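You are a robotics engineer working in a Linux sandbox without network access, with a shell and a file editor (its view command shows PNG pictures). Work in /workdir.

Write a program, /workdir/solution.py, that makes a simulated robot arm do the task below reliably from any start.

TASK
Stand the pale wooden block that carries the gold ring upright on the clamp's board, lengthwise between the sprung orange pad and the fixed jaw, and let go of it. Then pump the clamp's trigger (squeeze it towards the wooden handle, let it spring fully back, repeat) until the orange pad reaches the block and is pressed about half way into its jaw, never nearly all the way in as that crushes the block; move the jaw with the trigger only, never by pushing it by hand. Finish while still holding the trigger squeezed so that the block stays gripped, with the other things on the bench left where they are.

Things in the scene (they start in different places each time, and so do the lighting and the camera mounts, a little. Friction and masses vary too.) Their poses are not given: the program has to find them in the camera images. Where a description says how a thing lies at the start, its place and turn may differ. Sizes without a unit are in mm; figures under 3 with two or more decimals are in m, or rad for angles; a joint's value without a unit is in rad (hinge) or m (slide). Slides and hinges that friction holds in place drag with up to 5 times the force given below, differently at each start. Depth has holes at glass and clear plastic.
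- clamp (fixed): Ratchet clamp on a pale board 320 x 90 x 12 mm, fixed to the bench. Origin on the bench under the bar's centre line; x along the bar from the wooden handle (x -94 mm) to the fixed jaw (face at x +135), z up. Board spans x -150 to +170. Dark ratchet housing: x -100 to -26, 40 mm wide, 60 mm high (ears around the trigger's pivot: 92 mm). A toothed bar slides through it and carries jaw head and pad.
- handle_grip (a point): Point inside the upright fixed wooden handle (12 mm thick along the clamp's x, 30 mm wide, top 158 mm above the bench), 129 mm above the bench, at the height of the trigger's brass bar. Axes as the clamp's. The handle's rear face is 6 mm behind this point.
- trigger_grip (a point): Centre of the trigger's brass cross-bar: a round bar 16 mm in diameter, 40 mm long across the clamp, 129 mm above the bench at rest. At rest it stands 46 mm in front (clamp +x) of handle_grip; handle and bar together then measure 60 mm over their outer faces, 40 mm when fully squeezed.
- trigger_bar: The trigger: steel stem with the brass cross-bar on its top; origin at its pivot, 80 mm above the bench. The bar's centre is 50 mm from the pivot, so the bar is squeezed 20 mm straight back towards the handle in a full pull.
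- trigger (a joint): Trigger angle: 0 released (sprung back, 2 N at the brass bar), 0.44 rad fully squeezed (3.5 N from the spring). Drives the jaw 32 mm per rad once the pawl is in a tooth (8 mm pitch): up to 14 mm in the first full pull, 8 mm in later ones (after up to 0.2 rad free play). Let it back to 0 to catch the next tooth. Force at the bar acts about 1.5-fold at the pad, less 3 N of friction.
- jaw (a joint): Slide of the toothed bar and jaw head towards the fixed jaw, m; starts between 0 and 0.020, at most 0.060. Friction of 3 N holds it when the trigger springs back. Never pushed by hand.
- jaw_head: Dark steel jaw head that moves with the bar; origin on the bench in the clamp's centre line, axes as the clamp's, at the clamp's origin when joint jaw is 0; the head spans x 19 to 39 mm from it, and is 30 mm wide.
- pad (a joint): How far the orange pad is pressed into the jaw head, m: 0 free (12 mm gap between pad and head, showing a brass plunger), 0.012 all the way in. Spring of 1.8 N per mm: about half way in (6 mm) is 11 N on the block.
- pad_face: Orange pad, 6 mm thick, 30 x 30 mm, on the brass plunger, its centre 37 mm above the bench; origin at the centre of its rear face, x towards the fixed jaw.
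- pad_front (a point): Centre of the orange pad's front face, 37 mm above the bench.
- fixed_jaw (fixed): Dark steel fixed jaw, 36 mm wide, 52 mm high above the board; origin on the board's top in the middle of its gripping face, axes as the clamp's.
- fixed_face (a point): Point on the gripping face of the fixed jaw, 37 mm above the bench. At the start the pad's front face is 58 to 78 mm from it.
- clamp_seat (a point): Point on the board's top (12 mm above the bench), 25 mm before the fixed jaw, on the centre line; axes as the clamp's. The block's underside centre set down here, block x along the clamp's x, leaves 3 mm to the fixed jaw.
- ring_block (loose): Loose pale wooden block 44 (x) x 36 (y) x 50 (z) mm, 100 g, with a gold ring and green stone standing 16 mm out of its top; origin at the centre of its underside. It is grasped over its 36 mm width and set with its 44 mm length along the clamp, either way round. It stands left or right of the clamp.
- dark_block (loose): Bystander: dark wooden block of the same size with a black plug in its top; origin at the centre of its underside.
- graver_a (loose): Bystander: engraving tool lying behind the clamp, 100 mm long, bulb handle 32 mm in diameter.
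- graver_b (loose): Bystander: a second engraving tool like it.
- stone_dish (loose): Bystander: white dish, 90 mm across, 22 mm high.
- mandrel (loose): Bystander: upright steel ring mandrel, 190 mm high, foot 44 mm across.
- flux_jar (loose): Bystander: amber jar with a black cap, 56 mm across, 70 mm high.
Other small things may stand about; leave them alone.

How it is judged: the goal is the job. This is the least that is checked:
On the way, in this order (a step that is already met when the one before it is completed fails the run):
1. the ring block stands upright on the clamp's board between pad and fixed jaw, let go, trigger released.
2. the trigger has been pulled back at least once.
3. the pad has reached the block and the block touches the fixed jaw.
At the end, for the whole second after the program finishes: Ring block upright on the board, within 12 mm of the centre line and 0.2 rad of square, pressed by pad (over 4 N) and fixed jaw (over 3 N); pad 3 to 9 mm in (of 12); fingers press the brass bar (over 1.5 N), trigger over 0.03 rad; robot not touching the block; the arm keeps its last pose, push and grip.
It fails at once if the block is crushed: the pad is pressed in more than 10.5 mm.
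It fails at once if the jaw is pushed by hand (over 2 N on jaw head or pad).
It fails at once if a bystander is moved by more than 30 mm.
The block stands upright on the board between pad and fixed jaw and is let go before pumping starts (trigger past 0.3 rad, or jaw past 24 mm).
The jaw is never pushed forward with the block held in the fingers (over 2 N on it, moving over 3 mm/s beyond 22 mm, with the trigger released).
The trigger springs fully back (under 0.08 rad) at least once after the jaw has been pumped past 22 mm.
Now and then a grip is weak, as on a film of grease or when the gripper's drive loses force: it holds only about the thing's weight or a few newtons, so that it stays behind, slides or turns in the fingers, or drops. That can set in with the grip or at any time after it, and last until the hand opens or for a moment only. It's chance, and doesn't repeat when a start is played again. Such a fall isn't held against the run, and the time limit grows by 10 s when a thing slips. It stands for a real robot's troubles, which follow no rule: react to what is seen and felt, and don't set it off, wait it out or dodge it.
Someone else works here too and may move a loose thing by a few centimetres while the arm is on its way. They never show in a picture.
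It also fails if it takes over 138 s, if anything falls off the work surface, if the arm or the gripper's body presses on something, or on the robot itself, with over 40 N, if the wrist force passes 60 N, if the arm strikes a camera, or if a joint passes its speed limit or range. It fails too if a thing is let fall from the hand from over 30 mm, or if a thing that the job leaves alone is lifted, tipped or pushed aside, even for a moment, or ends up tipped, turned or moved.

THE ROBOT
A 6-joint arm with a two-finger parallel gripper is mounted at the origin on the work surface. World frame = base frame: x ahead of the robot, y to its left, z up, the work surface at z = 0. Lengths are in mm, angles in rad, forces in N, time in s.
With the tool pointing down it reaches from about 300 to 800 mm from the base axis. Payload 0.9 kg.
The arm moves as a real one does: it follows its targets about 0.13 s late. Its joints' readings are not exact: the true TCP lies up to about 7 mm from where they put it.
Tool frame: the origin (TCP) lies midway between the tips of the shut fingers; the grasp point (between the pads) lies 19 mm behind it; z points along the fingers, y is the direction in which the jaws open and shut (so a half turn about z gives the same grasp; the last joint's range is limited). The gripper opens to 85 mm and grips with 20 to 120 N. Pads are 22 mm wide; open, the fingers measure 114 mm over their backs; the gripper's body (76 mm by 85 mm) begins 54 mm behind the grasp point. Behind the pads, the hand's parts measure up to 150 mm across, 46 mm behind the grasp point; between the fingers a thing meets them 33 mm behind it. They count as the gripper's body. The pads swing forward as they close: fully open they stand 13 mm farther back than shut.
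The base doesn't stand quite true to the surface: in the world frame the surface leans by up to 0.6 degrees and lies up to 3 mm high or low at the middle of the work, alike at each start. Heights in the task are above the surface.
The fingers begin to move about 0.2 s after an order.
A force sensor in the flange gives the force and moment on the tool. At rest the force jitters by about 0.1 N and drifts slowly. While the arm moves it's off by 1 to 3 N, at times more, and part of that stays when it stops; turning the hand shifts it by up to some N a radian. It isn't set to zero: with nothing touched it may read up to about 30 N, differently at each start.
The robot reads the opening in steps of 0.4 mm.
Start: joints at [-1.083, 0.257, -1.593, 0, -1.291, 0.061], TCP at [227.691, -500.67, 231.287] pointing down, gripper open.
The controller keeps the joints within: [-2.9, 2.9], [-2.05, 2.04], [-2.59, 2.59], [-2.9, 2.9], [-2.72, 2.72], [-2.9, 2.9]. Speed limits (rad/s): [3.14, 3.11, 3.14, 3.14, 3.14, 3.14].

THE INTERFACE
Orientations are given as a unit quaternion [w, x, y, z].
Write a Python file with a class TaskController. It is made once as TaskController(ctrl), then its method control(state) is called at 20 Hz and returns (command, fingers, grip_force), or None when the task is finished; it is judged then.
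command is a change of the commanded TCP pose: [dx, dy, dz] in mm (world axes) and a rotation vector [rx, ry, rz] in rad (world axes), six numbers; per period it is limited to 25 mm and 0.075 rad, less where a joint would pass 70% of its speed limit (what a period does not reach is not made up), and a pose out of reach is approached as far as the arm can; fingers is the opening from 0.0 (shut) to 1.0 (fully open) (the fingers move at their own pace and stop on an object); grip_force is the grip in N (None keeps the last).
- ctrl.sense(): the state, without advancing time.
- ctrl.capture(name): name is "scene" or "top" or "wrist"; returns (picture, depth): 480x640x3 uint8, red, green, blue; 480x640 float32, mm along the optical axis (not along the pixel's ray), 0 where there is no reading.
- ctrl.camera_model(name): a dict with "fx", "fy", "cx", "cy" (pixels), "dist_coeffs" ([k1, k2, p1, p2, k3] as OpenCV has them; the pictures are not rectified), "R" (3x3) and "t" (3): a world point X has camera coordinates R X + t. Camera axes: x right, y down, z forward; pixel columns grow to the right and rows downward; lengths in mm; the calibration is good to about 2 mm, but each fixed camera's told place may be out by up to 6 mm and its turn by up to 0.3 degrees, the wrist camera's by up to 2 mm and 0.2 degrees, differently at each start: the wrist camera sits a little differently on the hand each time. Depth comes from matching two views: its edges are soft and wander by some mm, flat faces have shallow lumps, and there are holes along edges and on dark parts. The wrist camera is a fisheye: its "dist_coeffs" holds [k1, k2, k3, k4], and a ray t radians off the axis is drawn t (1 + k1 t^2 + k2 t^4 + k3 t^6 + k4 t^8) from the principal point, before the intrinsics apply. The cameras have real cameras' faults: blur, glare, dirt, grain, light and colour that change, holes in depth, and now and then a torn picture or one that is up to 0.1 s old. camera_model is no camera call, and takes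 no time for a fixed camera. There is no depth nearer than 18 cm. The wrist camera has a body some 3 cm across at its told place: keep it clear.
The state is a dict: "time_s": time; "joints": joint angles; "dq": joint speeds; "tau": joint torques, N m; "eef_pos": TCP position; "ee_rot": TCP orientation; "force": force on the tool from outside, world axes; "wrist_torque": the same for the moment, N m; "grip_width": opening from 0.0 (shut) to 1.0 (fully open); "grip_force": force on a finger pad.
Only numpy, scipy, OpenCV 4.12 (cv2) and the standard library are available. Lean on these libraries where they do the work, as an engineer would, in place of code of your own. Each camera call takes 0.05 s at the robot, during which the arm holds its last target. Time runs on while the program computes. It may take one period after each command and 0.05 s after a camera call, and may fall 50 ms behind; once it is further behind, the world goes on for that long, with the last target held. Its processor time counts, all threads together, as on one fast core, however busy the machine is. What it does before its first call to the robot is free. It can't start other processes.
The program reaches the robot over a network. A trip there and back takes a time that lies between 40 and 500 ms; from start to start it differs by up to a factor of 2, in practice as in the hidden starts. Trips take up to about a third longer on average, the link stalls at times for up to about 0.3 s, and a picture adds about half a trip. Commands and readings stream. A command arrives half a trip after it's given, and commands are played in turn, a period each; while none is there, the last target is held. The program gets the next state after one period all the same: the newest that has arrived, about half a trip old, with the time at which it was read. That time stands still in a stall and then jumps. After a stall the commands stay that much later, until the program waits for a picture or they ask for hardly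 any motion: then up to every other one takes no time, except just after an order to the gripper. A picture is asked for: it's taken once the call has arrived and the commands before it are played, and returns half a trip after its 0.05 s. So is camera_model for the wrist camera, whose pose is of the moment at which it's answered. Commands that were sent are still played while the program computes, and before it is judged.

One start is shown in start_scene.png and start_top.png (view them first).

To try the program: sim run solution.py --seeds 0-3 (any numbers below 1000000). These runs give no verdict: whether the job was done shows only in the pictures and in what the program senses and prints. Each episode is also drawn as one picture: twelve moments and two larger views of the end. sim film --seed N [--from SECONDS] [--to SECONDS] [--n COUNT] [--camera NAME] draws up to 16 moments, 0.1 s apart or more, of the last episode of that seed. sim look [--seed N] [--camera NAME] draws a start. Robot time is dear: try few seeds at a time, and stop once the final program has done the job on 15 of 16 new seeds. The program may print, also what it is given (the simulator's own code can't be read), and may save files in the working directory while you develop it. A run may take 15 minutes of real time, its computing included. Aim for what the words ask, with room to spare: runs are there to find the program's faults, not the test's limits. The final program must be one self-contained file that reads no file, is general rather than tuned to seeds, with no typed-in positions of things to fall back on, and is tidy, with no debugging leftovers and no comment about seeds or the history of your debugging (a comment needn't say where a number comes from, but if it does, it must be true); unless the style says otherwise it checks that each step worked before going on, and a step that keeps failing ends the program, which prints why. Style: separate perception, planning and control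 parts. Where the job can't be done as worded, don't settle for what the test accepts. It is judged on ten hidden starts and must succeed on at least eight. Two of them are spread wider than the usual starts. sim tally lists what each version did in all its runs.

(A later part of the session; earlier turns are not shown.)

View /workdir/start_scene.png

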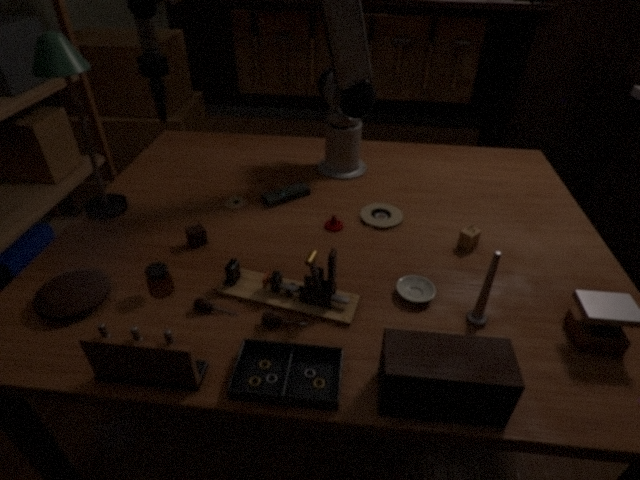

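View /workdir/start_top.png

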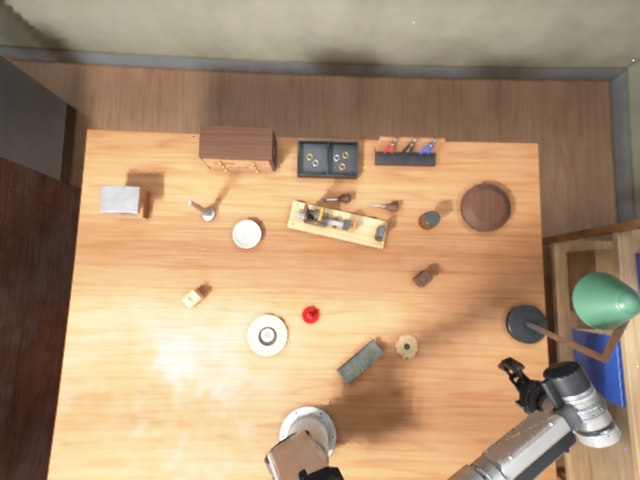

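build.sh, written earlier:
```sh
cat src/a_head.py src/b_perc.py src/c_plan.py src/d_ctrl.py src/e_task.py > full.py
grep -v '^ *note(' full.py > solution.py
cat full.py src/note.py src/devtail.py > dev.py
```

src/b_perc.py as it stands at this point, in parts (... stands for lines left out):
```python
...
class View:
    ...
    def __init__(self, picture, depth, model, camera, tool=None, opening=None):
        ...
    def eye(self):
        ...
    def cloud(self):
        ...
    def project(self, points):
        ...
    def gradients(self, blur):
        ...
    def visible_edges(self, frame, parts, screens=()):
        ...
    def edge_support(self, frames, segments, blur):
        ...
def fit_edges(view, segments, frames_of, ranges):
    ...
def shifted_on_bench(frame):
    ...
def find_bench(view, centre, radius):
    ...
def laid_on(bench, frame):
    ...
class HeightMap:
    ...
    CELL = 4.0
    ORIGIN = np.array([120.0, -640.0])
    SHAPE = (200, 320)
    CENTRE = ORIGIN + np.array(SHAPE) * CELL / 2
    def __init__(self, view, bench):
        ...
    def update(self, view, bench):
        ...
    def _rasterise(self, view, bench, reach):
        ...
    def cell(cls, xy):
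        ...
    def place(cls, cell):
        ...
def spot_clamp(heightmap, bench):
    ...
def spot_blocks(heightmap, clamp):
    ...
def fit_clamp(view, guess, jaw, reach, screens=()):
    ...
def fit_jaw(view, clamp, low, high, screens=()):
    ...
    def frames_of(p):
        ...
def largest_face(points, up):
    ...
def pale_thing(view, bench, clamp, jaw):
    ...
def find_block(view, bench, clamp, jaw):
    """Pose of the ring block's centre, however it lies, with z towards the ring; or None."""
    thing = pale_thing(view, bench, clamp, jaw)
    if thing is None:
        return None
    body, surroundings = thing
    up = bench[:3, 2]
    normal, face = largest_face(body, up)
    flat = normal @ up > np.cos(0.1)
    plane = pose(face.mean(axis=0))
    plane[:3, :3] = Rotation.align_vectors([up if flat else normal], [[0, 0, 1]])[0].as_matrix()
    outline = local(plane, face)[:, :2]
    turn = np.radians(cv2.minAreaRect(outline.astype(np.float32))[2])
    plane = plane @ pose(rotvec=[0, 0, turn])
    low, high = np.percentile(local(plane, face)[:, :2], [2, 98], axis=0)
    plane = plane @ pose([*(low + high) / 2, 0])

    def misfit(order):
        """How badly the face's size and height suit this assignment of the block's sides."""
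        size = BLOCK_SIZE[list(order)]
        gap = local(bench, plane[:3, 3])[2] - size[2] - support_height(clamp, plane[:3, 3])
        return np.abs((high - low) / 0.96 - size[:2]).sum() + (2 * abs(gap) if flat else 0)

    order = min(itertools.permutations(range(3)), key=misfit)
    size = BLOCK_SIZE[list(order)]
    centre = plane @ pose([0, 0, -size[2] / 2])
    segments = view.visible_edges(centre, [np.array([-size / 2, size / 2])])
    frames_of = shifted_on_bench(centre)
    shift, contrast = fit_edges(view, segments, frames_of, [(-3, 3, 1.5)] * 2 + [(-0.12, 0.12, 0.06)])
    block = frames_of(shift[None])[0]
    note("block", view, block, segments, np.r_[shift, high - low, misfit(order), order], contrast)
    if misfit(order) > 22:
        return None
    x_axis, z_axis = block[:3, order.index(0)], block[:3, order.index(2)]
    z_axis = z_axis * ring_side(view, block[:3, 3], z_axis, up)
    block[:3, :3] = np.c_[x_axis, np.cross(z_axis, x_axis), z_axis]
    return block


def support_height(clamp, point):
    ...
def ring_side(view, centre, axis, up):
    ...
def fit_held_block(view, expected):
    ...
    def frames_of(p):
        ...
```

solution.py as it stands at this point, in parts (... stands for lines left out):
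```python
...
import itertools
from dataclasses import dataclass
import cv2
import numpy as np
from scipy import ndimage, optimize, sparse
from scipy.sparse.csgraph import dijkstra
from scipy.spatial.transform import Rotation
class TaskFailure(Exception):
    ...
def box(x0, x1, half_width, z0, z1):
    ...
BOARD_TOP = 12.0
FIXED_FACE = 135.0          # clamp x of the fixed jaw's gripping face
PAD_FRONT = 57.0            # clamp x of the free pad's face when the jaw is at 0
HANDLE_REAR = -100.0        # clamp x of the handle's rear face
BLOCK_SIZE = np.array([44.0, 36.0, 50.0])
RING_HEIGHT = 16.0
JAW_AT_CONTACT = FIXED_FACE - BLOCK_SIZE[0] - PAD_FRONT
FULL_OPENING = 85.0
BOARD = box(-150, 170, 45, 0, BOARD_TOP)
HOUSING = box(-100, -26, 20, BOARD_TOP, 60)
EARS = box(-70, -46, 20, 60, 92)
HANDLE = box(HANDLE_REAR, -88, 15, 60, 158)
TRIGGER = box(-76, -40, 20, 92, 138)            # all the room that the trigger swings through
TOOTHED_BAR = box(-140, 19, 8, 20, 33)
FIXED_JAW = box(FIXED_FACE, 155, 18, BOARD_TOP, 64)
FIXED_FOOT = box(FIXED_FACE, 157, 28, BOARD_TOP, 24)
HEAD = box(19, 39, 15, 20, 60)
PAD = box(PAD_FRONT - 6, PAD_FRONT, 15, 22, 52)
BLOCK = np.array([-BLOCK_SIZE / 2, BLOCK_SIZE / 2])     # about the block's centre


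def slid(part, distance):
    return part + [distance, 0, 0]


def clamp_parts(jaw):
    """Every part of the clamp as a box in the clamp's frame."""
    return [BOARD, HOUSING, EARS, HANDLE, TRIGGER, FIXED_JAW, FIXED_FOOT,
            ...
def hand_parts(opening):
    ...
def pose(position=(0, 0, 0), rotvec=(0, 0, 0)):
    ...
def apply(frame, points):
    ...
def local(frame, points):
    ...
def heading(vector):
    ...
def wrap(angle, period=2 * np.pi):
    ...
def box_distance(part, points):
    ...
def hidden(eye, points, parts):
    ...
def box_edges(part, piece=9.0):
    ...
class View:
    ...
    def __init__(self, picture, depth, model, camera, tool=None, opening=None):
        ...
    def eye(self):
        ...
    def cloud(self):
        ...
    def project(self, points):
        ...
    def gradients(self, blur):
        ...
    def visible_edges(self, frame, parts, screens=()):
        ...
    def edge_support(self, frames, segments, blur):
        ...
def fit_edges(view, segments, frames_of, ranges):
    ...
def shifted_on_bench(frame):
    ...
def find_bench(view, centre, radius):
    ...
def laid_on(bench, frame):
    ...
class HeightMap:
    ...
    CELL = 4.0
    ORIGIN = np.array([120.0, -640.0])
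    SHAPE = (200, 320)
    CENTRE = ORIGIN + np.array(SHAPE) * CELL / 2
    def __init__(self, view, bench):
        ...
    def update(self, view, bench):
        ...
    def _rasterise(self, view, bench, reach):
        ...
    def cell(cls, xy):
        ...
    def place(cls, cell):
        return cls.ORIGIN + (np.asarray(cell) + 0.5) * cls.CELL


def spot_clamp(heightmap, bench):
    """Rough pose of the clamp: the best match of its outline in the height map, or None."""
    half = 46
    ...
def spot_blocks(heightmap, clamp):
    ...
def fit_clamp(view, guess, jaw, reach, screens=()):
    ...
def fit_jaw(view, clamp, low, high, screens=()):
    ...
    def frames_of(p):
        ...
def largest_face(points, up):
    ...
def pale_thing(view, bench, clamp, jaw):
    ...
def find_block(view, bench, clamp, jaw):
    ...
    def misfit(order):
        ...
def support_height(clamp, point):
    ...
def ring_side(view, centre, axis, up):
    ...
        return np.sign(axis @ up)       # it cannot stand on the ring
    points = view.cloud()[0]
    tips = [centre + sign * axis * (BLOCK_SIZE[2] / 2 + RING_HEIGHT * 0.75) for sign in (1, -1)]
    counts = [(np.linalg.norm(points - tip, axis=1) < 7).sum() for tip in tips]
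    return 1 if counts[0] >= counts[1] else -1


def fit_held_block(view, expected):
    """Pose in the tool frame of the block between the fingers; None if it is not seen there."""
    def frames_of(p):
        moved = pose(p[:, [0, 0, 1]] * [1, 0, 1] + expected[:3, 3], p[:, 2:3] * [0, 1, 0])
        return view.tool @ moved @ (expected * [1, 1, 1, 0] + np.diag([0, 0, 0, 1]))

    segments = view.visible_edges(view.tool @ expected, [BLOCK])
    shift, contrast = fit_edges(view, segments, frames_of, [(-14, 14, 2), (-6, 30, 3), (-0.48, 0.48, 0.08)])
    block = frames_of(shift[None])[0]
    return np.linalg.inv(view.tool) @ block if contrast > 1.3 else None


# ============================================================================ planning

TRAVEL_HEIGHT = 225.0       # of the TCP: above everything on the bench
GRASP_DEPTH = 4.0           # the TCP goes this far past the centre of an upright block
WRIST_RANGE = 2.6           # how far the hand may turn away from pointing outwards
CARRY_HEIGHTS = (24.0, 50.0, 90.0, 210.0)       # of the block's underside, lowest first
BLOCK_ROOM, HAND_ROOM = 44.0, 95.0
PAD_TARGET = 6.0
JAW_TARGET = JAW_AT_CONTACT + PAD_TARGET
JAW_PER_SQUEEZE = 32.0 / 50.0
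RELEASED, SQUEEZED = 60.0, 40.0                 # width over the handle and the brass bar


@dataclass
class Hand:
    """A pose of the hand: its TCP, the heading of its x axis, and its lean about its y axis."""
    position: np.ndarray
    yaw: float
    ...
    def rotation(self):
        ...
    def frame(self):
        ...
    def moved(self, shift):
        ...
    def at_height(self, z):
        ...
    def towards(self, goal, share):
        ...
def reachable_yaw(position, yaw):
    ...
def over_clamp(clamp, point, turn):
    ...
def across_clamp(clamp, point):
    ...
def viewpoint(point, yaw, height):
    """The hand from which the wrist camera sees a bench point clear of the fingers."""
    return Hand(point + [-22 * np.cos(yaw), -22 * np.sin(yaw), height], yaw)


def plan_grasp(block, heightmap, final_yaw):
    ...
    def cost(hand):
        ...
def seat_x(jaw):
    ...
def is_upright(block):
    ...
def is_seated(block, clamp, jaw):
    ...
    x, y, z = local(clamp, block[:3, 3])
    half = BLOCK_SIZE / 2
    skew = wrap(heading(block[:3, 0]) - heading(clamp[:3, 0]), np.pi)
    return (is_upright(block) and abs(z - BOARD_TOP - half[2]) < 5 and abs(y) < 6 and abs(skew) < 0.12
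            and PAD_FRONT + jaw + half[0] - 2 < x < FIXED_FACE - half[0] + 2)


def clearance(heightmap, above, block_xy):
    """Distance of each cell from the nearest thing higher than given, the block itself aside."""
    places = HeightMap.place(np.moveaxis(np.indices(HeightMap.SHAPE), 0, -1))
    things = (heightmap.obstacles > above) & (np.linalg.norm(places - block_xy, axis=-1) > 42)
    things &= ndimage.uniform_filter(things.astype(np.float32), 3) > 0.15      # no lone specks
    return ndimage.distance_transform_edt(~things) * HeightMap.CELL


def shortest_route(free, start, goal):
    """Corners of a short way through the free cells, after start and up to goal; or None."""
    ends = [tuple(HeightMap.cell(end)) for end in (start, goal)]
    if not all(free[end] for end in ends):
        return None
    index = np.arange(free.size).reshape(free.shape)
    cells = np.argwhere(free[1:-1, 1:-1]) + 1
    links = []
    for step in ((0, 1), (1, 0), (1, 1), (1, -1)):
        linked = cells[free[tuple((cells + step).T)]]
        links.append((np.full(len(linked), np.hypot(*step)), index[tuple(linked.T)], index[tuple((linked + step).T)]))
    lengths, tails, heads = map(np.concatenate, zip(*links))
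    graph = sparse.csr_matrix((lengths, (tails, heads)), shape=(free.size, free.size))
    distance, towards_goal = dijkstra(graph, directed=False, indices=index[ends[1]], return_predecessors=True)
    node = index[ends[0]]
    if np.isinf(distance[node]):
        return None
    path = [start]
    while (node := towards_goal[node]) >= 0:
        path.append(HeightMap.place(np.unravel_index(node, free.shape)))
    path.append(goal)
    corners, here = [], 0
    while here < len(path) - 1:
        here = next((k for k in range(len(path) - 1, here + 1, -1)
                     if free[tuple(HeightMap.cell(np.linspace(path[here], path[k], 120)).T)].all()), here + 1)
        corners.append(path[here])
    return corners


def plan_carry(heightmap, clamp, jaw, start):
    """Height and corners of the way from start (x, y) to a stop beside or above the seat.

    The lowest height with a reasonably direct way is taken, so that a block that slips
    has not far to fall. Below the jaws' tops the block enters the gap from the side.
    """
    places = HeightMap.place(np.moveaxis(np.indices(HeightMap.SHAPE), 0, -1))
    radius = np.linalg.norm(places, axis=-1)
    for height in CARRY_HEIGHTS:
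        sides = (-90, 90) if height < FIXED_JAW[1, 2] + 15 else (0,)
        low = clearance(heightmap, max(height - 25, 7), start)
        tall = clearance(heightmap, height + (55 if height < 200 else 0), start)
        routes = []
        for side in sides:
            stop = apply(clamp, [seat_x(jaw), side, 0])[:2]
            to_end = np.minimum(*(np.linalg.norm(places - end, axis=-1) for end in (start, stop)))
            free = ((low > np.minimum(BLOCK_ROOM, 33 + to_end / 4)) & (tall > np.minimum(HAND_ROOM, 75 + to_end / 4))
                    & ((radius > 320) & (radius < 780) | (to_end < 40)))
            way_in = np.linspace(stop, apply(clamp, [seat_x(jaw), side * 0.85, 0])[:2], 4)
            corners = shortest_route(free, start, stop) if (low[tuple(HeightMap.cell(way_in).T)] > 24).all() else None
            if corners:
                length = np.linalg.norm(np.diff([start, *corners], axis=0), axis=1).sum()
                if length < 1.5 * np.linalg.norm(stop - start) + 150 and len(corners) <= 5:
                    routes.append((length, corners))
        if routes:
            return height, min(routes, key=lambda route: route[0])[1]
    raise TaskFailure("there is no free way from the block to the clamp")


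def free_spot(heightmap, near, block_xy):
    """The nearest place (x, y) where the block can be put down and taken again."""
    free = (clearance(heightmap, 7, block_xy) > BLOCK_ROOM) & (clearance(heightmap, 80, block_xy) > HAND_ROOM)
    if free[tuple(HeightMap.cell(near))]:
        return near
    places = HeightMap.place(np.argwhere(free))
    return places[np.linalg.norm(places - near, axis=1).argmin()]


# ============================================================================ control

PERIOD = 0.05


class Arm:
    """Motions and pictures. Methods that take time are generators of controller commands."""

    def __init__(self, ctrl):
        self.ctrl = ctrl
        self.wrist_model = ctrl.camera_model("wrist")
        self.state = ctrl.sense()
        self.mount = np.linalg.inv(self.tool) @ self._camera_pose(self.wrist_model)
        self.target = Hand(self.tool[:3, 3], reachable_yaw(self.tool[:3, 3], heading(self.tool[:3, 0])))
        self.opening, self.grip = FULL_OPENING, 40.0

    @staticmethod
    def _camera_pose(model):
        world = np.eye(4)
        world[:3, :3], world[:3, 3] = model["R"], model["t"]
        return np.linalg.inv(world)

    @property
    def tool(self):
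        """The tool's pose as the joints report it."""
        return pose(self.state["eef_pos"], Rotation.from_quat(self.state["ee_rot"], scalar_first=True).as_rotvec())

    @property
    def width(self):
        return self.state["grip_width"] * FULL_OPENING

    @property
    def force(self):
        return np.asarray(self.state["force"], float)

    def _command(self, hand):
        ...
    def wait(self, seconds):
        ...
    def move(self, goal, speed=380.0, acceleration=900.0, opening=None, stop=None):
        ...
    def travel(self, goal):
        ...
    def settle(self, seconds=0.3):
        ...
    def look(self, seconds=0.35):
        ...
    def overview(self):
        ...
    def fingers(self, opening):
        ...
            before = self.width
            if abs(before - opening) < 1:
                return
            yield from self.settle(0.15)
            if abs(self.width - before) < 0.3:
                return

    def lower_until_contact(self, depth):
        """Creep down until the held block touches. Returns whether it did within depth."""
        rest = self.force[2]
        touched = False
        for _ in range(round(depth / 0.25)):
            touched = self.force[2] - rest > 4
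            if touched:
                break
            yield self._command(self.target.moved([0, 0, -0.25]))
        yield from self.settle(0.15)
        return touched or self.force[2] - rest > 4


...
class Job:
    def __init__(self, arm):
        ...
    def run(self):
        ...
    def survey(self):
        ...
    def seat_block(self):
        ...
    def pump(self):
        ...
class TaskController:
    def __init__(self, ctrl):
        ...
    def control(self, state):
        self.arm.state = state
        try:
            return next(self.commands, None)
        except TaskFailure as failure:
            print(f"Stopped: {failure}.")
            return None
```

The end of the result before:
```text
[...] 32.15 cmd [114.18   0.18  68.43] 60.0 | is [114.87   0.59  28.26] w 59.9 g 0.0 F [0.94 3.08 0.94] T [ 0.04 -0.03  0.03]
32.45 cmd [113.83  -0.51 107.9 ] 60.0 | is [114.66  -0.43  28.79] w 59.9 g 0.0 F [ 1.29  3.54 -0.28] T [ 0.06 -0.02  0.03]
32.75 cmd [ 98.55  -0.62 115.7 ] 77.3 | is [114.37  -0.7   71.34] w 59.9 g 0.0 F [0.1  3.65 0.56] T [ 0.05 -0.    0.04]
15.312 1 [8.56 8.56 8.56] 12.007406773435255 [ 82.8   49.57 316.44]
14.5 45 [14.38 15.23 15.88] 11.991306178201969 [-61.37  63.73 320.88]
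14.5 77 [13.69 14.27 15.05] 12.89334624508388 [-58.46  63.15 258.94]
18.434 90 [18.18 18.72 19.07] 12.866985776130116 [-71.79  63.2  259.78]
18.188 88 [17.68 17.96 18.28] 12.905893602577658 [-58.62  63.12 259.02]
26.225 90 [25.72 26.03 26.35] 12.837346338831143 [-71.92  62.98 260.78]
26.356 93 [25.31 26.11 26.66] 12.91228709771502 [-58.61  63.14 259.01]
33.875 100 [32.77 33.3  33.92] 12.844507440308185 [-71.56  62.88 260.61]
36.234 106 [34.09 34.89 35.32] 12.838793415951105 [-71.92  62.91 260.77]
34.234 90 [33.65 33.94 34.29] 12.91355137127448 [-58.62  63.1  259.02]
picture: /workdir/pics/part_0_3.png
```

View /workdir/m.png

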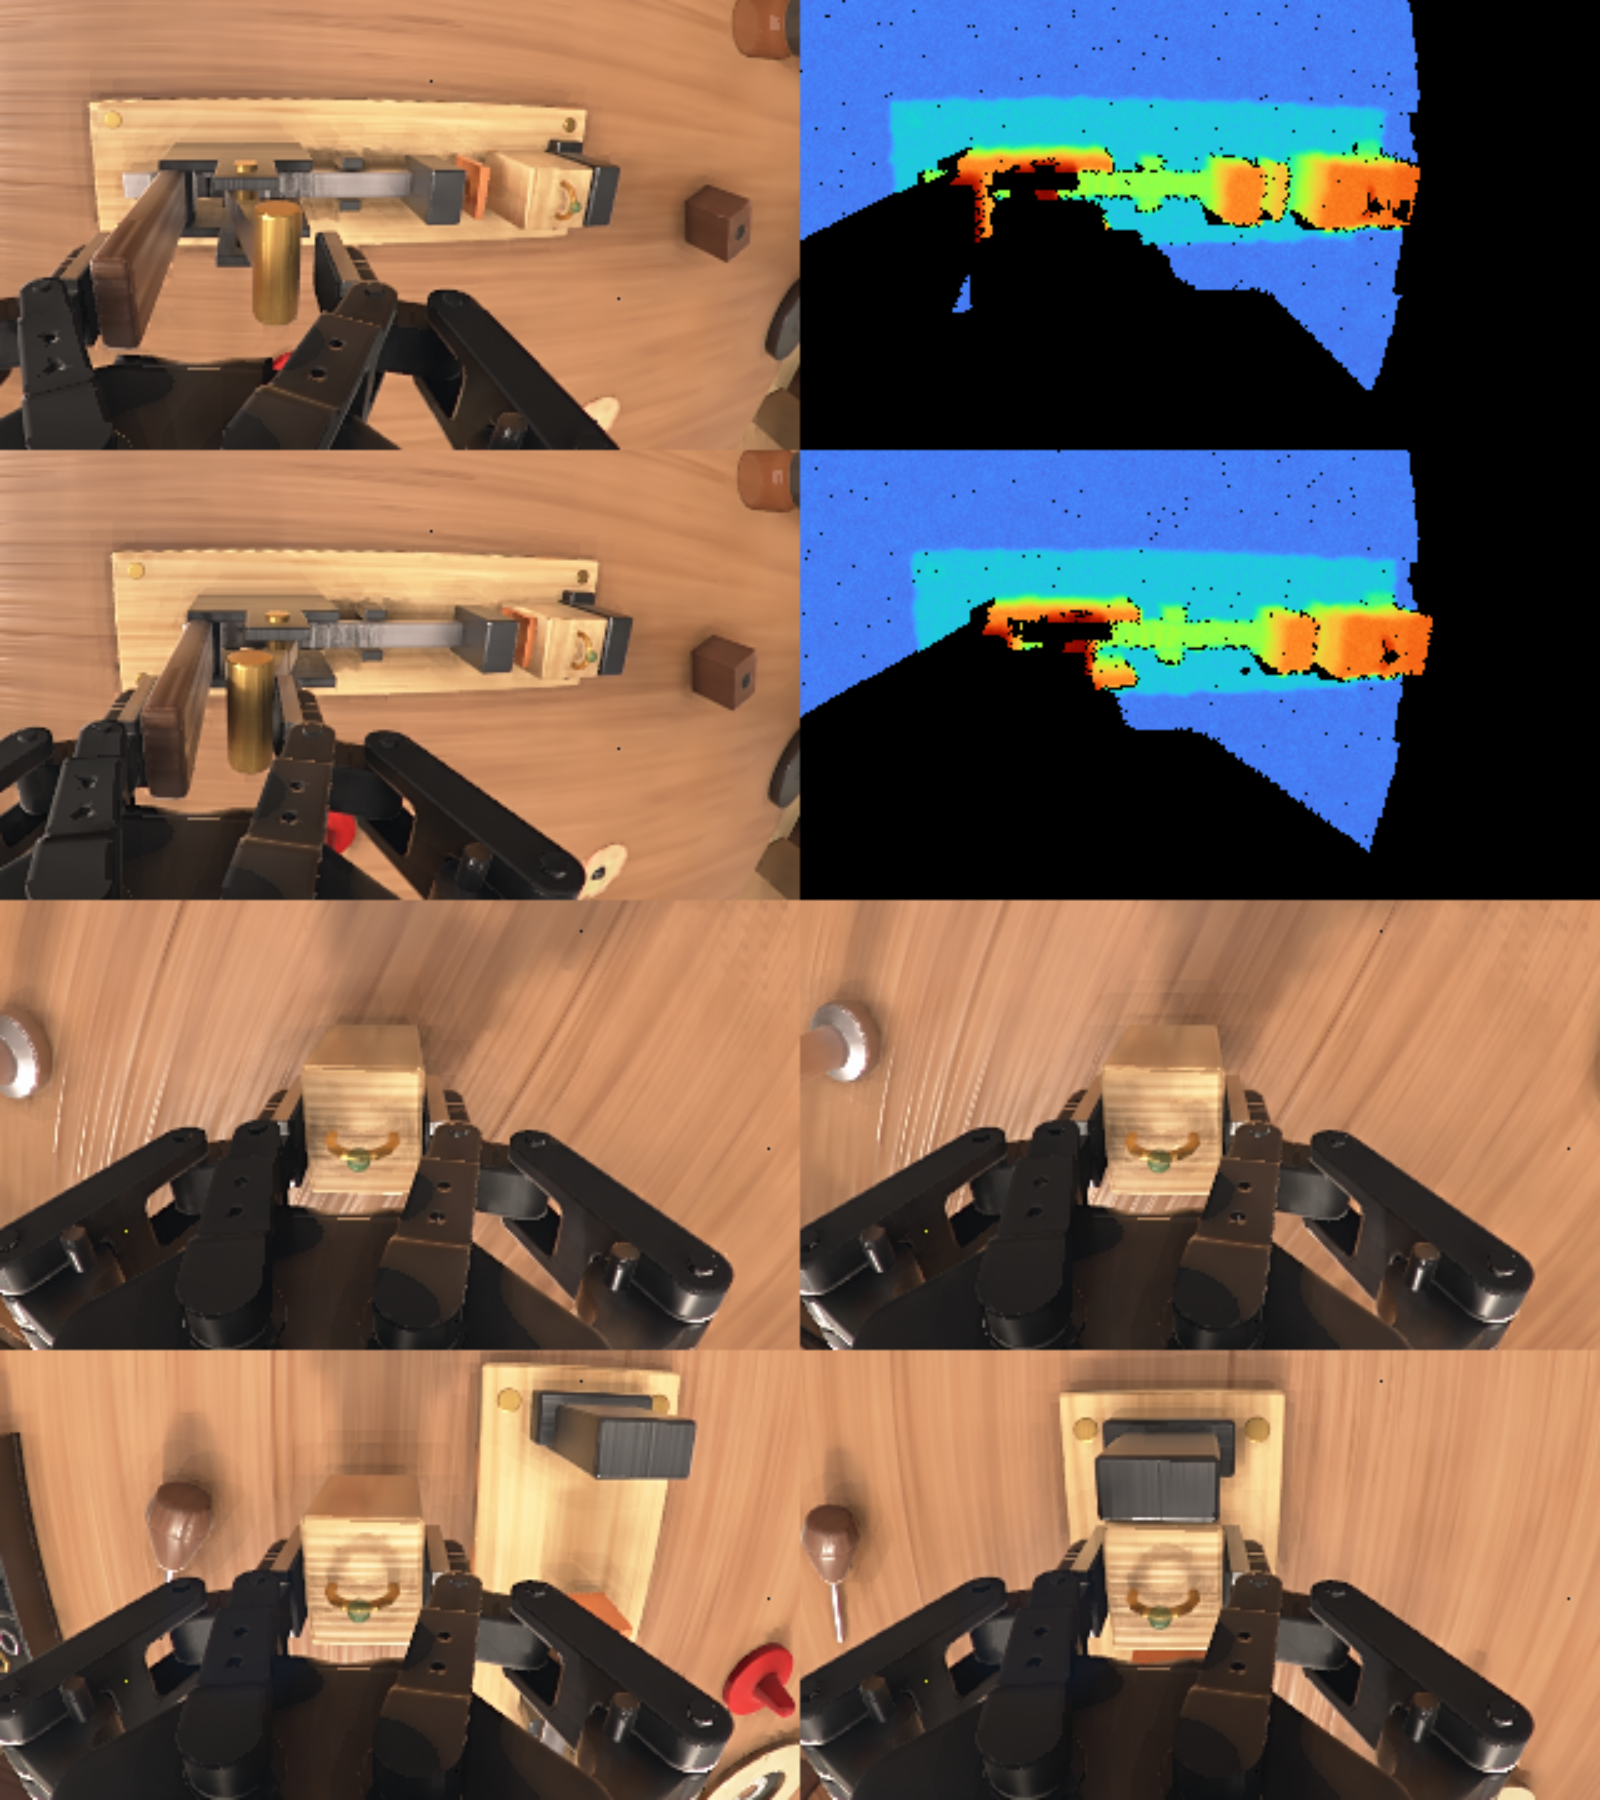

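```bash
cd /workdir; python3 - <<'E'
import re
p=open('src/b_perc.py').read()
i=p.index('def fit_held_block')
p=p[:i]+'''def find_stone(view, expected):
    """Offset in pixels of the ring's green stone from an expected pixel; None if not near it."""
    reach = 14
    green = -cv2.cvtColor(view.picture, cv2.COLOR_RGB2Lab)[..., 1].astype(np.float32)
    blob = cv2.GaussianBlur(green, (0, 0), 2.0) - cv2.GaussianBlur(green, (0, 0), 7.0)
    patch = cv2.getRectSubPix(blob, (2 * reach + 1,) * 2, tuple(map(float, expected)))
    labels, _ = ndimage.label(patch > patch.max() / 2)
    offset = np.array(ndimage.center_of_mass(patch, labels, labels.flat[patch.argmax()]))[::-1] - reach
    note("stone", view, view.tool, np.array([[[0, -9, -41], [0, 9, -41.]]]), offset, patch.max())
    return offset if patch.max() > 4 else None


def block_on_seat(view, clamp):
    """Whether the depth shows the block's top, at its height, in front of the fixed jaw."""
    points = local(clamp, view.cloud()[0])
    column = box(FIXED_FACE - 42, FIXED_FACE - 14, 10, 0, 100)
    heights = points[box_distance(column, points) < 0, 2]
    return len(heights) > 20 and abs(np.median(heights) - BOARD_TOP - BLOCK_SIZE[2]) < 4


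def gauge_jaw(view, clamp, low, high):
    """The jaw's travel from the depth of its head's rear face, seen from the trigger.

    Where the dark head gives no depth, its edges are used. None if neither is clear.
    """
    points = local(clamp, view.cloud()[0])
    rear = HEAD[0, 0]
    travel = points[box_distance(box(rear + low, rear + high, 11, 38, 55), points) < 0, 0] - rear
    if len(travel) >= 15:
        face = travel[np.abs(travel - np.percentile(travel, 35)) < 2]
        note("gauge", view, clamp, box_edges(slid(HEAD, np.median(face))), [np.median(face), len(face), len(travel)], 0)
        if len(face) > 0.6 * len(travel):
            return float(np.median(face))
    return fit_jaw(view, clamp, low, high, [SEATED_BLOCK])


'''
p=p.replace('note("block", view, block,','note("block", view, block.copy(),')
open('src/b_perc.py','w').write(p)
h=open('src/a_head.py').read()
h=h.replace("# about the block's centre\n","# about the block's centre\nSTONE = np.array([0.0, 0.0, 37.0])                      # from the block's centre\nSEATED_BLOCK = BLOCK + [FIXED_FACE - 25, 0, BOARD_TOP + BLOCK_SIZE[2] / 2]\n")
open('src/a_head.py','w').write(h)

c=open('src/c_plan.py').read()
c=c.replace("(24.0, 50.0, 90.0, 210.0)","(16.0, 50.0, 90.0, 210.0)")
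c=c.replace("RELEASED, SQUEEZED = 60.0, 40.0                 # width over the handle and the brass bar\n",
"""TOOTH_PITCH, LONGEST_PULL = 8.0, 14.1
SQUEEZED = 38.0             # opening of the fingers when the trigger meets its stop
RELEASED = 67.0             # opening that clears both the handle and the sprung-back trigger
""")
c=c.replace("[-22 * np.cos(yaw), -22 * np.sin(yaw), height]","[-26 * np.cos(yaw), -26 * np.sin(yaw), height]")
i,j=c.index('def clearance'),c.index('def shortest_route')
c=c[:i]+'''def obstacle_heights(heightmap, clamp, jaw, block_xy):
    """The height map without the block itself, and with the clamp's known parts drawn in."""
    places = HeightMap.places()
    heights = np.where(np.linalg.norm(places - block_xy, axis=-1) > 42, heightmap.obstacles, 0)
    xy = local(clamp, np.dstack([places, np.zeros(HeightMap.SHAPE)]))[..., :2]
    for part in clamp_parts(jaw):
        inside = ((xy > part[0, :2] - 2) & (xy < part[1, :2] + 2)).all(axis=-1)
        heights[inside] = np.maximum(heights[inside], part[1, 2])
    return heights


def clearance(heights, above):
    """Distance of each cell from the nearest thing higher than given; lone specks aside."""
    things = heights > above
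    things &= ndimage.uniform_filter(things.astype(np.float32), 3) > 0.15
    if not things.any():
        return np.full(heights.shape, np.inf)
    return ndimage.distance_transform_edt(~things) * HeightMap.CELL


'''+c[j:]
i=c.index('def plan_carry')
c=c[:i]+'''def plan_carry(heights, clamp, jaw, start):
    """Height and corners of the way from start (x, y) to a stop beside or above the seat.

    The lowest height with a reasonably direct way is taken, so that a block that slips
    has not far to fall. Below the jaws' tops the block enters the gap from the side.
    """
    places = HeightMap.places()
    radius = np.linalg.norm(places, axis=-1)
    for height in CARRY_HEIGHTS:
        low = clearance(heights, max(height - 25, 6))
        tall = clearance(heights, height + 60)
        routes = []
        for side in (-88, 88) if height < FIXED_JAW[1, 2] + 15 else (0,):
            stop = apply(clamp, [seat_x(jaw), side, 0])[:2]
            to_end = np.minimum(*(np.linalg.norm(places - end, axis=-1) for end in (start, stop)))
            free = ((low > np.minimum(BLOCK_ROOM, 33 + to_end / 4)) & (tall > np.minimum(HAND_ROOM, 75 + to_end / 4))
                    & ((radius > 320) & (radius < 780) | (to_end < 40)))
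            corners = shortest_route(free, start, stop)
            if corners:
                length = np.linalg.norm(np.diff([start, *corners], axis=0), axis=1).sum()
                if length < 1.5 * np.linalg.norm(stop - start) + 150 and len(corners) <= 5:
                    routes.append((length, corners))
        if routes:
            return height, min(routes, key=lambda route: route[0])[1]
    raise TaskFailure("there is no free way from the block to the clamp")


def free_spot(heights, near):
    """The nearest place (x, y) where the block can be put down and taken again."""
    free = (clearance(heights, 6) > 33) & (clearance(heights, 76) > 75)
    if free[tuple(HeightMap.cell(near))]:
        return near
    places = HeightMap.places()[free]
    return places[np.linalg.norm(places - near, axis=1).argmin()]


def at_trigger(clamp, opening, gap):
    """The hand round handle and trigger, with its rear pad a gap behind the handle."""
    return across_clamp(clamp, [HANDLE_REAR - gap + opening / 2, 0, 115])


def squeeze_for(jaw, reach):
    """The opening that brings the jaw to a travel, if a full pull would bring it to reach."""
    opening = SQUEEZED + (reach - jaw) / JAW_PER_SQUEEZE
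    return opening if opening > SQUEEZED + 0.5 else SQUEEZED - 1


'''
open('src/c_plan.py','w').write(c)
p=open('src/b_perc.py').read()
p=p.replace('''        return cls.ORIGIN + (np.asarray(cell) + 0.5) * cls.CELL
''','''        return cls.ORIGIN + (np.asarray(cell) + 0.5) * cls.CELL

    @classmethod
    def places(cls):
        return cls.place(np.moveaxis(np.indices(cls.SHAPE), 0, -1))
''')
open('src/b_perc.py','w').write(p)
d=open('src/d_ctrl.py').read()
i=d.index('    def lower_until_contact')
d=d[:i]+'''    def lower_until_contact(self, z):
        """Creep down to a height at the most, until the held block presses on something."""
        rest = self.force[2]
        while self.target.position[2] > z and self.force[2] - rest < 3.5:
            yield self._command(self.target.moved([0, 0, -0.25]))
        yield from self.settle(0.1)
        excess = self.force[2] - rest - 3.5
        if excess > 0:
            yield from self.move(self.target.moved([0, 0, excess / ARM_STIFFNESS]))


'''
d=d.replace("PERIOD = 0.05\n","PERIOD = 0.05\nARM_STIFFNESS = 7.0         # N per mm at the TCP, roughly\n")
d=d.replace('''    @property
    def force(self):''','''    @property
    def pad_force(self):
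        return self.state["grip_force"]

    @property
    def force(self):''')
open('src/d_ctrl.py','w').write(d)
E
cat > src/e_task.py <<'E'
# ============================================================================ task

BLOCK_GRIP, TRIGGER_GRIP = 40.0, 60.0
TCP_ABOVE_BASE = BLOCK_SIZE[2] / 2 - GRASP_DEPTH        # above the held block's underside


class Job:
    """The steps of the task. Each checks its result, and is repeated a few times if need be."""

    def __init__(self, arm):
        self.arm = arm
        self.home = arm.target
        self.heightmap = None
        self.clamp = None           # pose of the clamp, as last seen by the wrist camera
        self.jaw = None             # travel of the jaw
        self.block_xy = None        # where the block was last known to be
        self.bench = None           # the bench's plane around the block
        self.stone_pixel = None     # where the stone showed when the block was gripped

    def run(self):
        self.overview()
        yield from self.survey_clamp()
        for _ in range(3):
            yield from self.seat_block()
            if (yield from self.reach_trigger()):
                yield from self.pump()
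                return
        raise TaskFailure("the block does not stay between the pad and the fixed jaw")

    def observe(self, what, interpret):
        """Take wrist views until interpret makes something of one."""
        for _ in range(4):
            result = interpret((yield from self.arm.look()))
            if result is not None:
                return result
        raise TaskFailure(f"the wrist camera cannot make out {what}")

    def refit_clamp(self, view, reach, screens=()):
        """The clamp's pose as a view shows it, or None."""
        bench = find_bench(view, self.clamp[:2, 3], 250)
        guess = self.clamp if bench is None else laid_on(bench, self.clamp)
        return fit_clamp(view, guess, 10.0 if self.jaw is None else self.jaw, reach, screens)

    # ---- finding things

    def overview(self):
        """Map the bench from the top camera and find the clamp and the block roughly."""
        for _ in range(4):
            view = self.arm.overview()
            bench = find_bench(view, HeightMap.CENTRE, 420)
            if bench is None:
                continue
            self.heightmap = HeightMap(view, bench)
            if self.clamp is None:
                self.clamp = spot_clamp(self.heightmap, bench)
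            blocks = [] if self.clamp is None else spot_blocks(self.heightmap, self.clamp)
            if blocks:
                self.block_xy = blocks[0]
                return
        raise TaskFailure(f"the top camera does not show the {'clamp' if self.clamp is None else 'pale block'}")

    def survey_clamp(self):
        def interpret(view):
            clamp = self.refit_clamp(view, 30)
            jaw = None if clamp is None else fit_jaw(view, clamp, -2, 23)
            if jaw is None:
                return None
            self.heightmap.update(view, clamp)
            return clamp, jaw

        hand = across_clamp(self.clamp, [60, 0, 0])
        yield from self.arm.travel(viewpoint(hand.position, hand.yaw, 175))
        self.clamp, self.jaw = yield from self.observe("the clamp and its jaw", interpret)

    def view_block(self, yaw, height):
        """Look at the block's last known place. Returns its pose, or None."""
        place = laid_on(self.clamp, pose([*self.block_xy, 0]))[:3, 3]
        hand = viewpoint(place, reachable_yaw(place, yaw), height)
        near = np.linalg.norm(hand.position[:2] - self.arm.target.position[:2]) < 80
        go = self.arm.move if near else self.arm.travel
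        yield from go(hand)
        view = yield from self.arm.look()
        bench = find_bench(view, self.block_xy, 200)
        block = None if bench is None else find_block(view, bench, self.clamp, self.jaw)
        if block is not None:
            self.heightmap.update(view, bench)
            self.bench, self.block_xy = bench, block[:2, 3]
            if box_distance(BOARD, local(self.clamp, block[:3, 3])) < 60:
                clamp = self.refit_clamp(view, 6)
                self.clamp = self.clamp if clamp is None else clamp
        return block

    def locate_block(self, yaw):
        for height in (115, 170):
            block = yield from self.view_block(yaw, height)
            if block is not None:
                return block
        yield from self.arm.travel(self.home)
        yield from self.arm.settle()
        self.overview()
        block = yield from self.view_block(heading(self.block_xy), 140)
        if block is None:
            raise TaskFailure("the block cannot be found")
        return block

    # ---- putting the block into the clamp

    def seat_block(self):
        yaw = heading(self.block_xy)
        for _ in range(6):
            block = yield from self.locate_block(yaw)
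            if is_seated(block, self.clamp, self.jaw):
                print("seated", local(self.clamp, block[:3, 3]), seat_x(self.jaw), self.arm.state["time_s"])  # DEV
                return
            if not is_upright(block):
                raise TaskFailure("the block has fallen over")
            if (yield from self.grip_block(block)):
                if (yield from self.carry_block()):
                    yield from self.set_block_in_gap()
                yield from self.let_go()
            yaw = self.arm.target.yaw
        raise TaskFailure("the block could not be stood between the pad and the fixed jaw")

    def grip_block(self, block):
        """Look again from close by, go down and close. Returns whether the block is held."""
        arm = self.arm
        grasp = plan_grasp(block, self.heightmap, over_clamp(self.clamp, [seat_x(self.jaw), 0, 0], 0).yaw)
        again = yield from self.view_block(grasp.yaw, 105)
        if again is None or not is_upright(again) or np.linalg.norm(again[:2, 3] - block[:2, 3]) > 8:
            return False
        grasp = plan_grasp(again, self.heightmap, grasp.yaw)
        yield from arm.move(grasp.moved([0, 0, 55]), opening=72)
        yield from arm.move(grasp, speed=100)
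        view = yield from arm.look()
        expected = view.project(apply(again, STONE))
        offset = find_stone(view, expected)
        if offset is not None and np.abs(offset).max() < 7:
            arm.grip = BLOCK_GRIP
            yield from arm.fingers(0)
            offset = find_stone((yield from arm.look(0.1)), expected)
            print("grip", arm.width, arm.pad_force, arm.state["time_s"])  # DEV
            if offset is not None and abs(arm.width - BLOCK_SIZE[1]) < 3:
                self.stone_pixel = expected + offset
                return True
        yield from self.let_go()
        return False

    def grip_feels_wrong(self):
        return self.arm.width < BLOCK_SIZE[1] - 4 or self.arm.pad_force < BLOCK_GRIP / 2

    def block_has_moved(self, view):
        offset = find_stone(view, self.stone_pixel)
        return offset is None or np.linalg.norm(offset) > 3

    def carry_block(self):
        """Carry the block to a stop next to the seat. If it slips, put it down and return False."""
        arm = self.arm
        start, first_yaw = self.block_xy, arm.target.yaw
        heights = obstacle_heights(self.heightmap, self.clamp, self.jaw, start)
        height, corners = plan_carry(heights, self.clamp, self.jaw, start)
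        print("route", height, np.round([start, *corners]).tolist())  # DEV
        last_yaw = over_clamp(self.clamp, [seat_x(self.jaw), 0, 0], 0).yaw
        gone = np.cumsum(np.linalg.norm(np.diff([start, start, *corners], axis=0), axis=1))
        shares = [*gone[:-1] / max(gone[-1], 1.0), 1.0]
        for xy, share in zip([start, *corners], shares):
            ground = np.interp(share, (0, 1), [laid_on(plane, pose([*xy, 0]))[2, 3] for plane in (self.bench, self.clamp)])
            hand = Hand(np.array([*xy, ground + height + TCP_ABOVE_BASE]), first_yaw + share * (last_yaw - first_yaw))
            arrived = yield from arm.move(hand, speed=200, acceleration=400, stop=self.grip_feels_wrong)
            view = yield from arm.look()
            if not arrived or self.grip_feels_wrong() or self.block_has_moved(view):
                print("The grip on the block gave way: putting it down to grip it again.")
                print(arm.state["time_s"], arm.width, arm.pad_force)  # DEV
                yield from self.put_down(heights, start, self.block_has_moved(view))
                return False
        clamp = fit_clamp(view, self.clamp, self.jaw, 6)
        self.clamp = self.clamp if clamp is None else clamp
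        return True

    def put_down(self, heights, start, has_moved):
        """Stand the block on the nearest free place, if it is still in the fingers."""
        arm = self.arm
        here = self.block_xy = arm.target.position[:2]
        if arm.width < BLOCK_SIZE[1] - 4:
            return
        not_left = np.linalg.norm(here - start) < 3
        self.block_xy = here if not_left else free_spot(heights, here)
        ground = laid_on(self.bench, pose([*self.block_xy, 0]))[:3, 3]
        standing = Hand(ground + [0, 0, support_height(self.clamp, ground) + TCP_ABOVE_BASE], arm.target.yaw)
        yield from arm.move(standing.at_height(arm.target.position[2]), speed=80)
        margin = 30 if has_moved else 6
        yield from arm.move(standing.at_height(min(standing.position[2] + margin, arm.target.position[2])), speed=80)
        yield from arm.settle(0.15)
        yield from arm.lower_until_contact(standing.position[2] - 2)

    def set_block_in_gap(self):
        arm = self.arm
        seat = over_clamp(self.clamp, [seat_x(self.jaw), 0, BOARD_TOP + TCP_ABOVE_BASE], 0)
        self.block_xy = seat.position[:2]
        beside = np.linalg.norm(arm.target.position[:2] - self.block_xy) > 30
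        if beside:
            side = local(self.clamp, arm.target.position)[1]
            yield from arm.move(over_clamp(self.clamp, [seat_x(self.jaw), side, BOARD_TOP + TCP_ABOVE_BASE + 10], 0), speed=80)
        yield from arm.move(seat.at_height(max(arm.target.position[2], seat.position[2] + 10)), speed=100)
        yield from arm.move(seat.moved([0, 0, 6]), speed=80)
        yield from arm.settle()
        print("creep", arm.state["time_s"], seat.position[2])  # DEV
        yield from arm.lower_until_contact(seat.position[2] - 4)
        print("touch", arm.tool[2, 3] - seat.position[2], arm.target.position[2] - seat.position[2], arm.force, arm.pad_force)  # DEV

    def let_go(self):
        arm = self.arm
        yield from arm.fingers(66)
        if arm.width < 55:
            raise TaskFailure("the fingers do not open")
        yield from arm.move(arm.target.moved([0, 0, 70]), speed=200)
        arm.opening = FULL_OPENING

    # ---- pumping

    def reach_trigger(self):
        """Bring the open fingers round handle and trigger. False if the block is off its seat."""
        def interpret(view):
            clamp = self.refit_clamp(view, 9, [SEATED_BLOCK])
            return None if clamp is None else (clamp, block_on_seat(view, clamp))

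        arm = self.arm
        above = at_trigger(self.clamp, 76, 8).moved([0, 0, 62])
        yield from arm.move(arm.target.at_height(above.position[2] + 10))
        yield from arm.move(above)
        self.clamp, seated = yield from self.observe("the clamp", interpret)
        if not seated:
            return False
        hand = at_trigger(self.clamp, 76, 8)
        yield from arm.move(hand.moved([0, 0, 55]), opening=76)
        yield from arm.move(hand, speed=80)
        return True

    def read_jaw(self, low, high):
        def interpret(view):
            clamp = self.refit_clamp(view, 3, [SEATED_BLOCK])
            if clamp is None:
                return None
            jaw = gauge_jaw(view, clamp, low, high)
            return None if jaw is None else (jaw, block_on_seat(view, clamp))

        jaw, seated = yield from self.observe("the jaw head", interpret)
        if not seated:
            raise TaskFailure("the block has left its seat while pumping")
        return jaw

    def release_trigger(self):
        arm = self.arm
        yield from arm.move(at_trigger(self.clamp, RELEASED, 3), speed=14, opening=RELEASED)
        for _ in range(4):
            yield from arm.settle(0.35)
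            if arm.width > RELEASED - 2 and arm.pad_force < 0.5:
                return
        raise TaskFailure("the fingers do not come clear of the trigger")

    def pump(self):
        """Pull the trigger fully while that cannot overshoot, then just as far as is needed."""
        arm = self.arm
        arm.grip = TRIGGER_GRIP
        yield from self.release_trigger()
        reading = yield from self.read_jaw(self.jaw - 5, self.jaw + 5)
        bias = np.clip((reading - self.jaw) / 2, -1, 1)     # trust both first readings alike
        self.jaw = reading - bias
        reach = self.jaw + LONGEST_PULL                     # at most, at the end of this pull
        for _ in range(9):
            for aim in (JAW_TARGET - 1, *[JAW_TARGET] * 4):
                opening = squeeze_for(aim, reach)
                yield from arm.move(at_trigger(self.clamp, opening, 0), speed=9, opening=opening)
                yield from arm.wait(0.25)
                self.jaw = (yield from self.read_jaw(self.jaw - 7, max(reach, self.jaw) + 4)) - bias
                print("%.1f cmd %.1f w %.1f jaw %.2f g %.1f" % (arm.state["time_s"], opening, arm.width, self.jaw, arm.pad_force), arm.force @ self.clamp[:3, :3])  # DEV
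                if arm.width > max(opening, SQUEEZED) + 1.5:
                    print("The fingers gave way on the trigger: letting go to squeeze again.")
                    break
                reach = self.jaw + JAW_PER_SQUEEZE * max(arm.width - SQUEEZED, 0)
                full = opening < SQUEEZED
                if self.jaw > JAW_TARGET - (1.0 if full else 0.5) and arm.pad_force > 2:
                    print(f"Done: the pad is {self.jaw - JAW_AT_CONTACT:.1f} mm in and the trigger is held.")
                    return
                if full:
                    break
            yield from self.release_trigger()
            reach = min(reach + TOOTH_PITCH, self.jaw + LONGEST_PULL)
        raise TaskFailure("pumping the trigger does not bring the pad to the block")


class TaskController:
    def __init__(self, ctrl):
        self.arm = Arm(ctrl)
        self.commands = Job(self.arm).run()

    def control(self, state):
        self.arm.state = state
        try:
            return next(self.commands, None)
        except TaskFailure as failure:
            print(f"Stopped: {failure}.")
            return None
E
sed -i "s/^grep -v.*/grep -v -e '^ *note(' -e '# DEV' full.py > solution.py/" build.sh; sh build.sh; sim run dev.py --seeds 4-5
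```

```text
seed 4: ran (61.83 s, 2.0 s of it while the program computed)
  peaks (forces smoothed over 0.04 s; joint_speed as a share of its limit): {'wrist_N': 26.55, 'joint_speed': 0.34}
  printed:
        clamp [ 1.03 -2.08  0.05] 2.12
        jaw 14.29 1.76
        block [ 0.03  0.73 -0.02 32.03 39.41  5.9   1.    0.    2.  ] 1.43
        block [ 0.26  1.57 -0.06 32.75 39.89  4.54  1.    0.    2.  ] 1.48
        stone [1.34 0.65] 19.52
        stone [0.39 0.27] 19.33
    grip 35.345667447306795 41.3487446308136 16.5083
    route 16.0 [[456.0, -209.0], [434.0, -82.0], [454.0, -10.0], [455.0, -10.0]]
        stone [-0.08 -0.17] 18.96
        stone [0.02 0.14] 18.1
        stone [ 0.27 -0.  ] 19.29
        stone [0.2 0. ] 18.4
        clamp [ 1.4  -1.14  0.01] 1.91
    creep 26.15 23.68411518536612
    touch 1.273767627726631 1.2926943066546315 [-12.51   3.55  23.85] 43.10798406600952
        block [ 1.27  0.41  0.   39.94 32.77  4.64  0.    1.    2.  ] 1.27
        clamp [-1.39  0.81 -0.01] 1.87
    seated [107.23  -0.36  36.81] 105.0 31.4917
        clamp [ 1.7  -0.22  0.  ] 1.7
        clamp [ 0.31  0.2  -0.  ] 1.48
        gauge [14.29 74.   74.  ] 0.0
        clamp [ 0.8   0.34 -0.  ] 1.47
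        gauge [18.54 95.   95.  ] 0.0
    42.2 cmd 37.0 w 37.3 jaw 18.54 g 17.4 [ 7.45 -5.44  7.09]
        clamp [ 0.67  0.4  -0.  ] 1.44
        gauge [26.12 90.   92.  ] 0.0
    47.8 cmd 37.0 w 37.3 jaw 26.13 g 16.8 [ 6.85 -5.49  7.81]
        clamp [ 1.09  0.32 -0.  ] 1.47
        gauge [ 33.5 103.  105. ] 0.0
    53.3 cmd 37.0 w 37.3 jaw 33.51 g 16.6 [ 6.64 -5.48  8.24]
        clamp [ 1.15  0.32 -0.  ] 1.46
        gauge [ 37.91 100.   100.  ] 0.0
    58.5 cmd 41.9 w 42.3 jaw 37.91 g 11.2 [ 5.54 -5.88  8.73]
        clamp [ 1.27  0.3  -0.  ] 1.47
        gauge [39.7 98.  98. ] 0.0
    60.2 cmd 39.0 w 39.2 jaw 39.70 g 12.5 [ 6.01 -6.62 11.97]
    Done: the pad is 5.7 mm in and the trigger is held.
    saved data/r215571_780.pkl
seed 5: ran (74.23 s, 1.72 s of it while the program computed)
  peaks (forces smoothed over 0.04 s; joint_speed as a share of its limit): {'wrist_N': 39.06, 'joint_speed': 0.31}
  printed:
        clamp [ 7.71 -4.63 -0.03] 2.41
        jaw 6.43 1.8
        block [ 0.   -0.5  -0.01 39.8  33.05  4.23  0.    1.    2.  ] 1.45
        block [-0.45 -0.67 -0.01 39.03 32.53  5.65  0.    1.    2.  ] 1.49
        stone [-0.8   2.22] 14.42
        stone [1.28 2.29] 14.42
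    grip 35.345667447306795 41.52386963367462 16.9083
    route 16.0 [[484.0, 377.0], [546.0, 334.0], [594.0, 286.0], [594.0, 182.0], [586.0, 146.0], [544.0, 24.0]]
        stone [-0.09  0.04] 14.21
        stone [-0.41  0.24] 16.0
        stone [-0.7   0.44] 14.55
        stone [-0.67  0.51] 15.0
        stone [-0.75 -0.19] 13.6
        stone [-0.4   0.68] 7.79
        clamp [-0.37 -1.14 -0.01] 2.07
    creep 31.7917 25.00508748980166
    touch 1.6873384198476984 3.4161556959523303 [-2.07 -9.19 36.98] 44.8480761051178
        block [ 1.43  0.2  -0.02 39.86 32.93  4.32  0.    1.    2.  ] 1.5
        clamp [ 1.18 -1.07  0.01] 2.02
    seated [103.4   -1.43  36.88] 105.0 37.3083
        clamp [ 0.12  1.99 -0.  ] 1.94
        clamp [0.08 0.13 0.  ] 1.54
        gauge [ 7.26 77.   77.  ] 0.0
        clamp [0.23 0.11 0.  ] 1.57
        gauge [11.05 90.   90.  ] 0.0
    48.4 cmd 37.0 w 37.3 jaw 10.64 g 18.4 [12.35 -3.15  9.7 ]
        clamp [0.21 0.02 0.  ] 1.56
        gauge [19.09 87.   87.  ] 0.0
    54.1 cmd 37.0 w 37.3 jaw 18.67 g 16.0 [14.19 -5.93 17.07]
        clamp [ 0.23 -0.05  0.  ] 1.55
        gauge [26.88 98.   98.  ] 0.0
    59.9 cmd 37.0 w 37.3 jaw 26.47 g 15.7 [13.83 -6.61 17.87]
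        clamp [ 0.03 -0.13  0.  ] 1.55
        gauge [35.13 95.   95.  ] 0.0
    65.7 cmd 37.0 w 37.3 jaw 34.72 g 15.8 [13.51 -7.24 17.16]
        clamp [ 0.17 -0.17 -0.  ] 1.55
        gauge [38.1 93.  93. ] 0.0
    70.8 cmd 43.8 w 44.2 jaw 37.69 g 14.6 [12.31 -4.09 10.65]
        clamp [ 0.07 -0.1  -0.  ] 1.55
        gauge [40.25 96.   96.  ] 0.0
    72.5 cmd 40.6 w 40.7 jaw 39.84 g 15.6 [13.08 -4.19 12.9 ]
    Done: the pad is 5.8 mm in and the trigger is held.
    saved data/r215588_115.pkl
seed 4 drawn, picture: /workdir/pics/film_7_4.png
seed 5 drawn, picture: /workdir/pics/film_7_5.png
2 run
```

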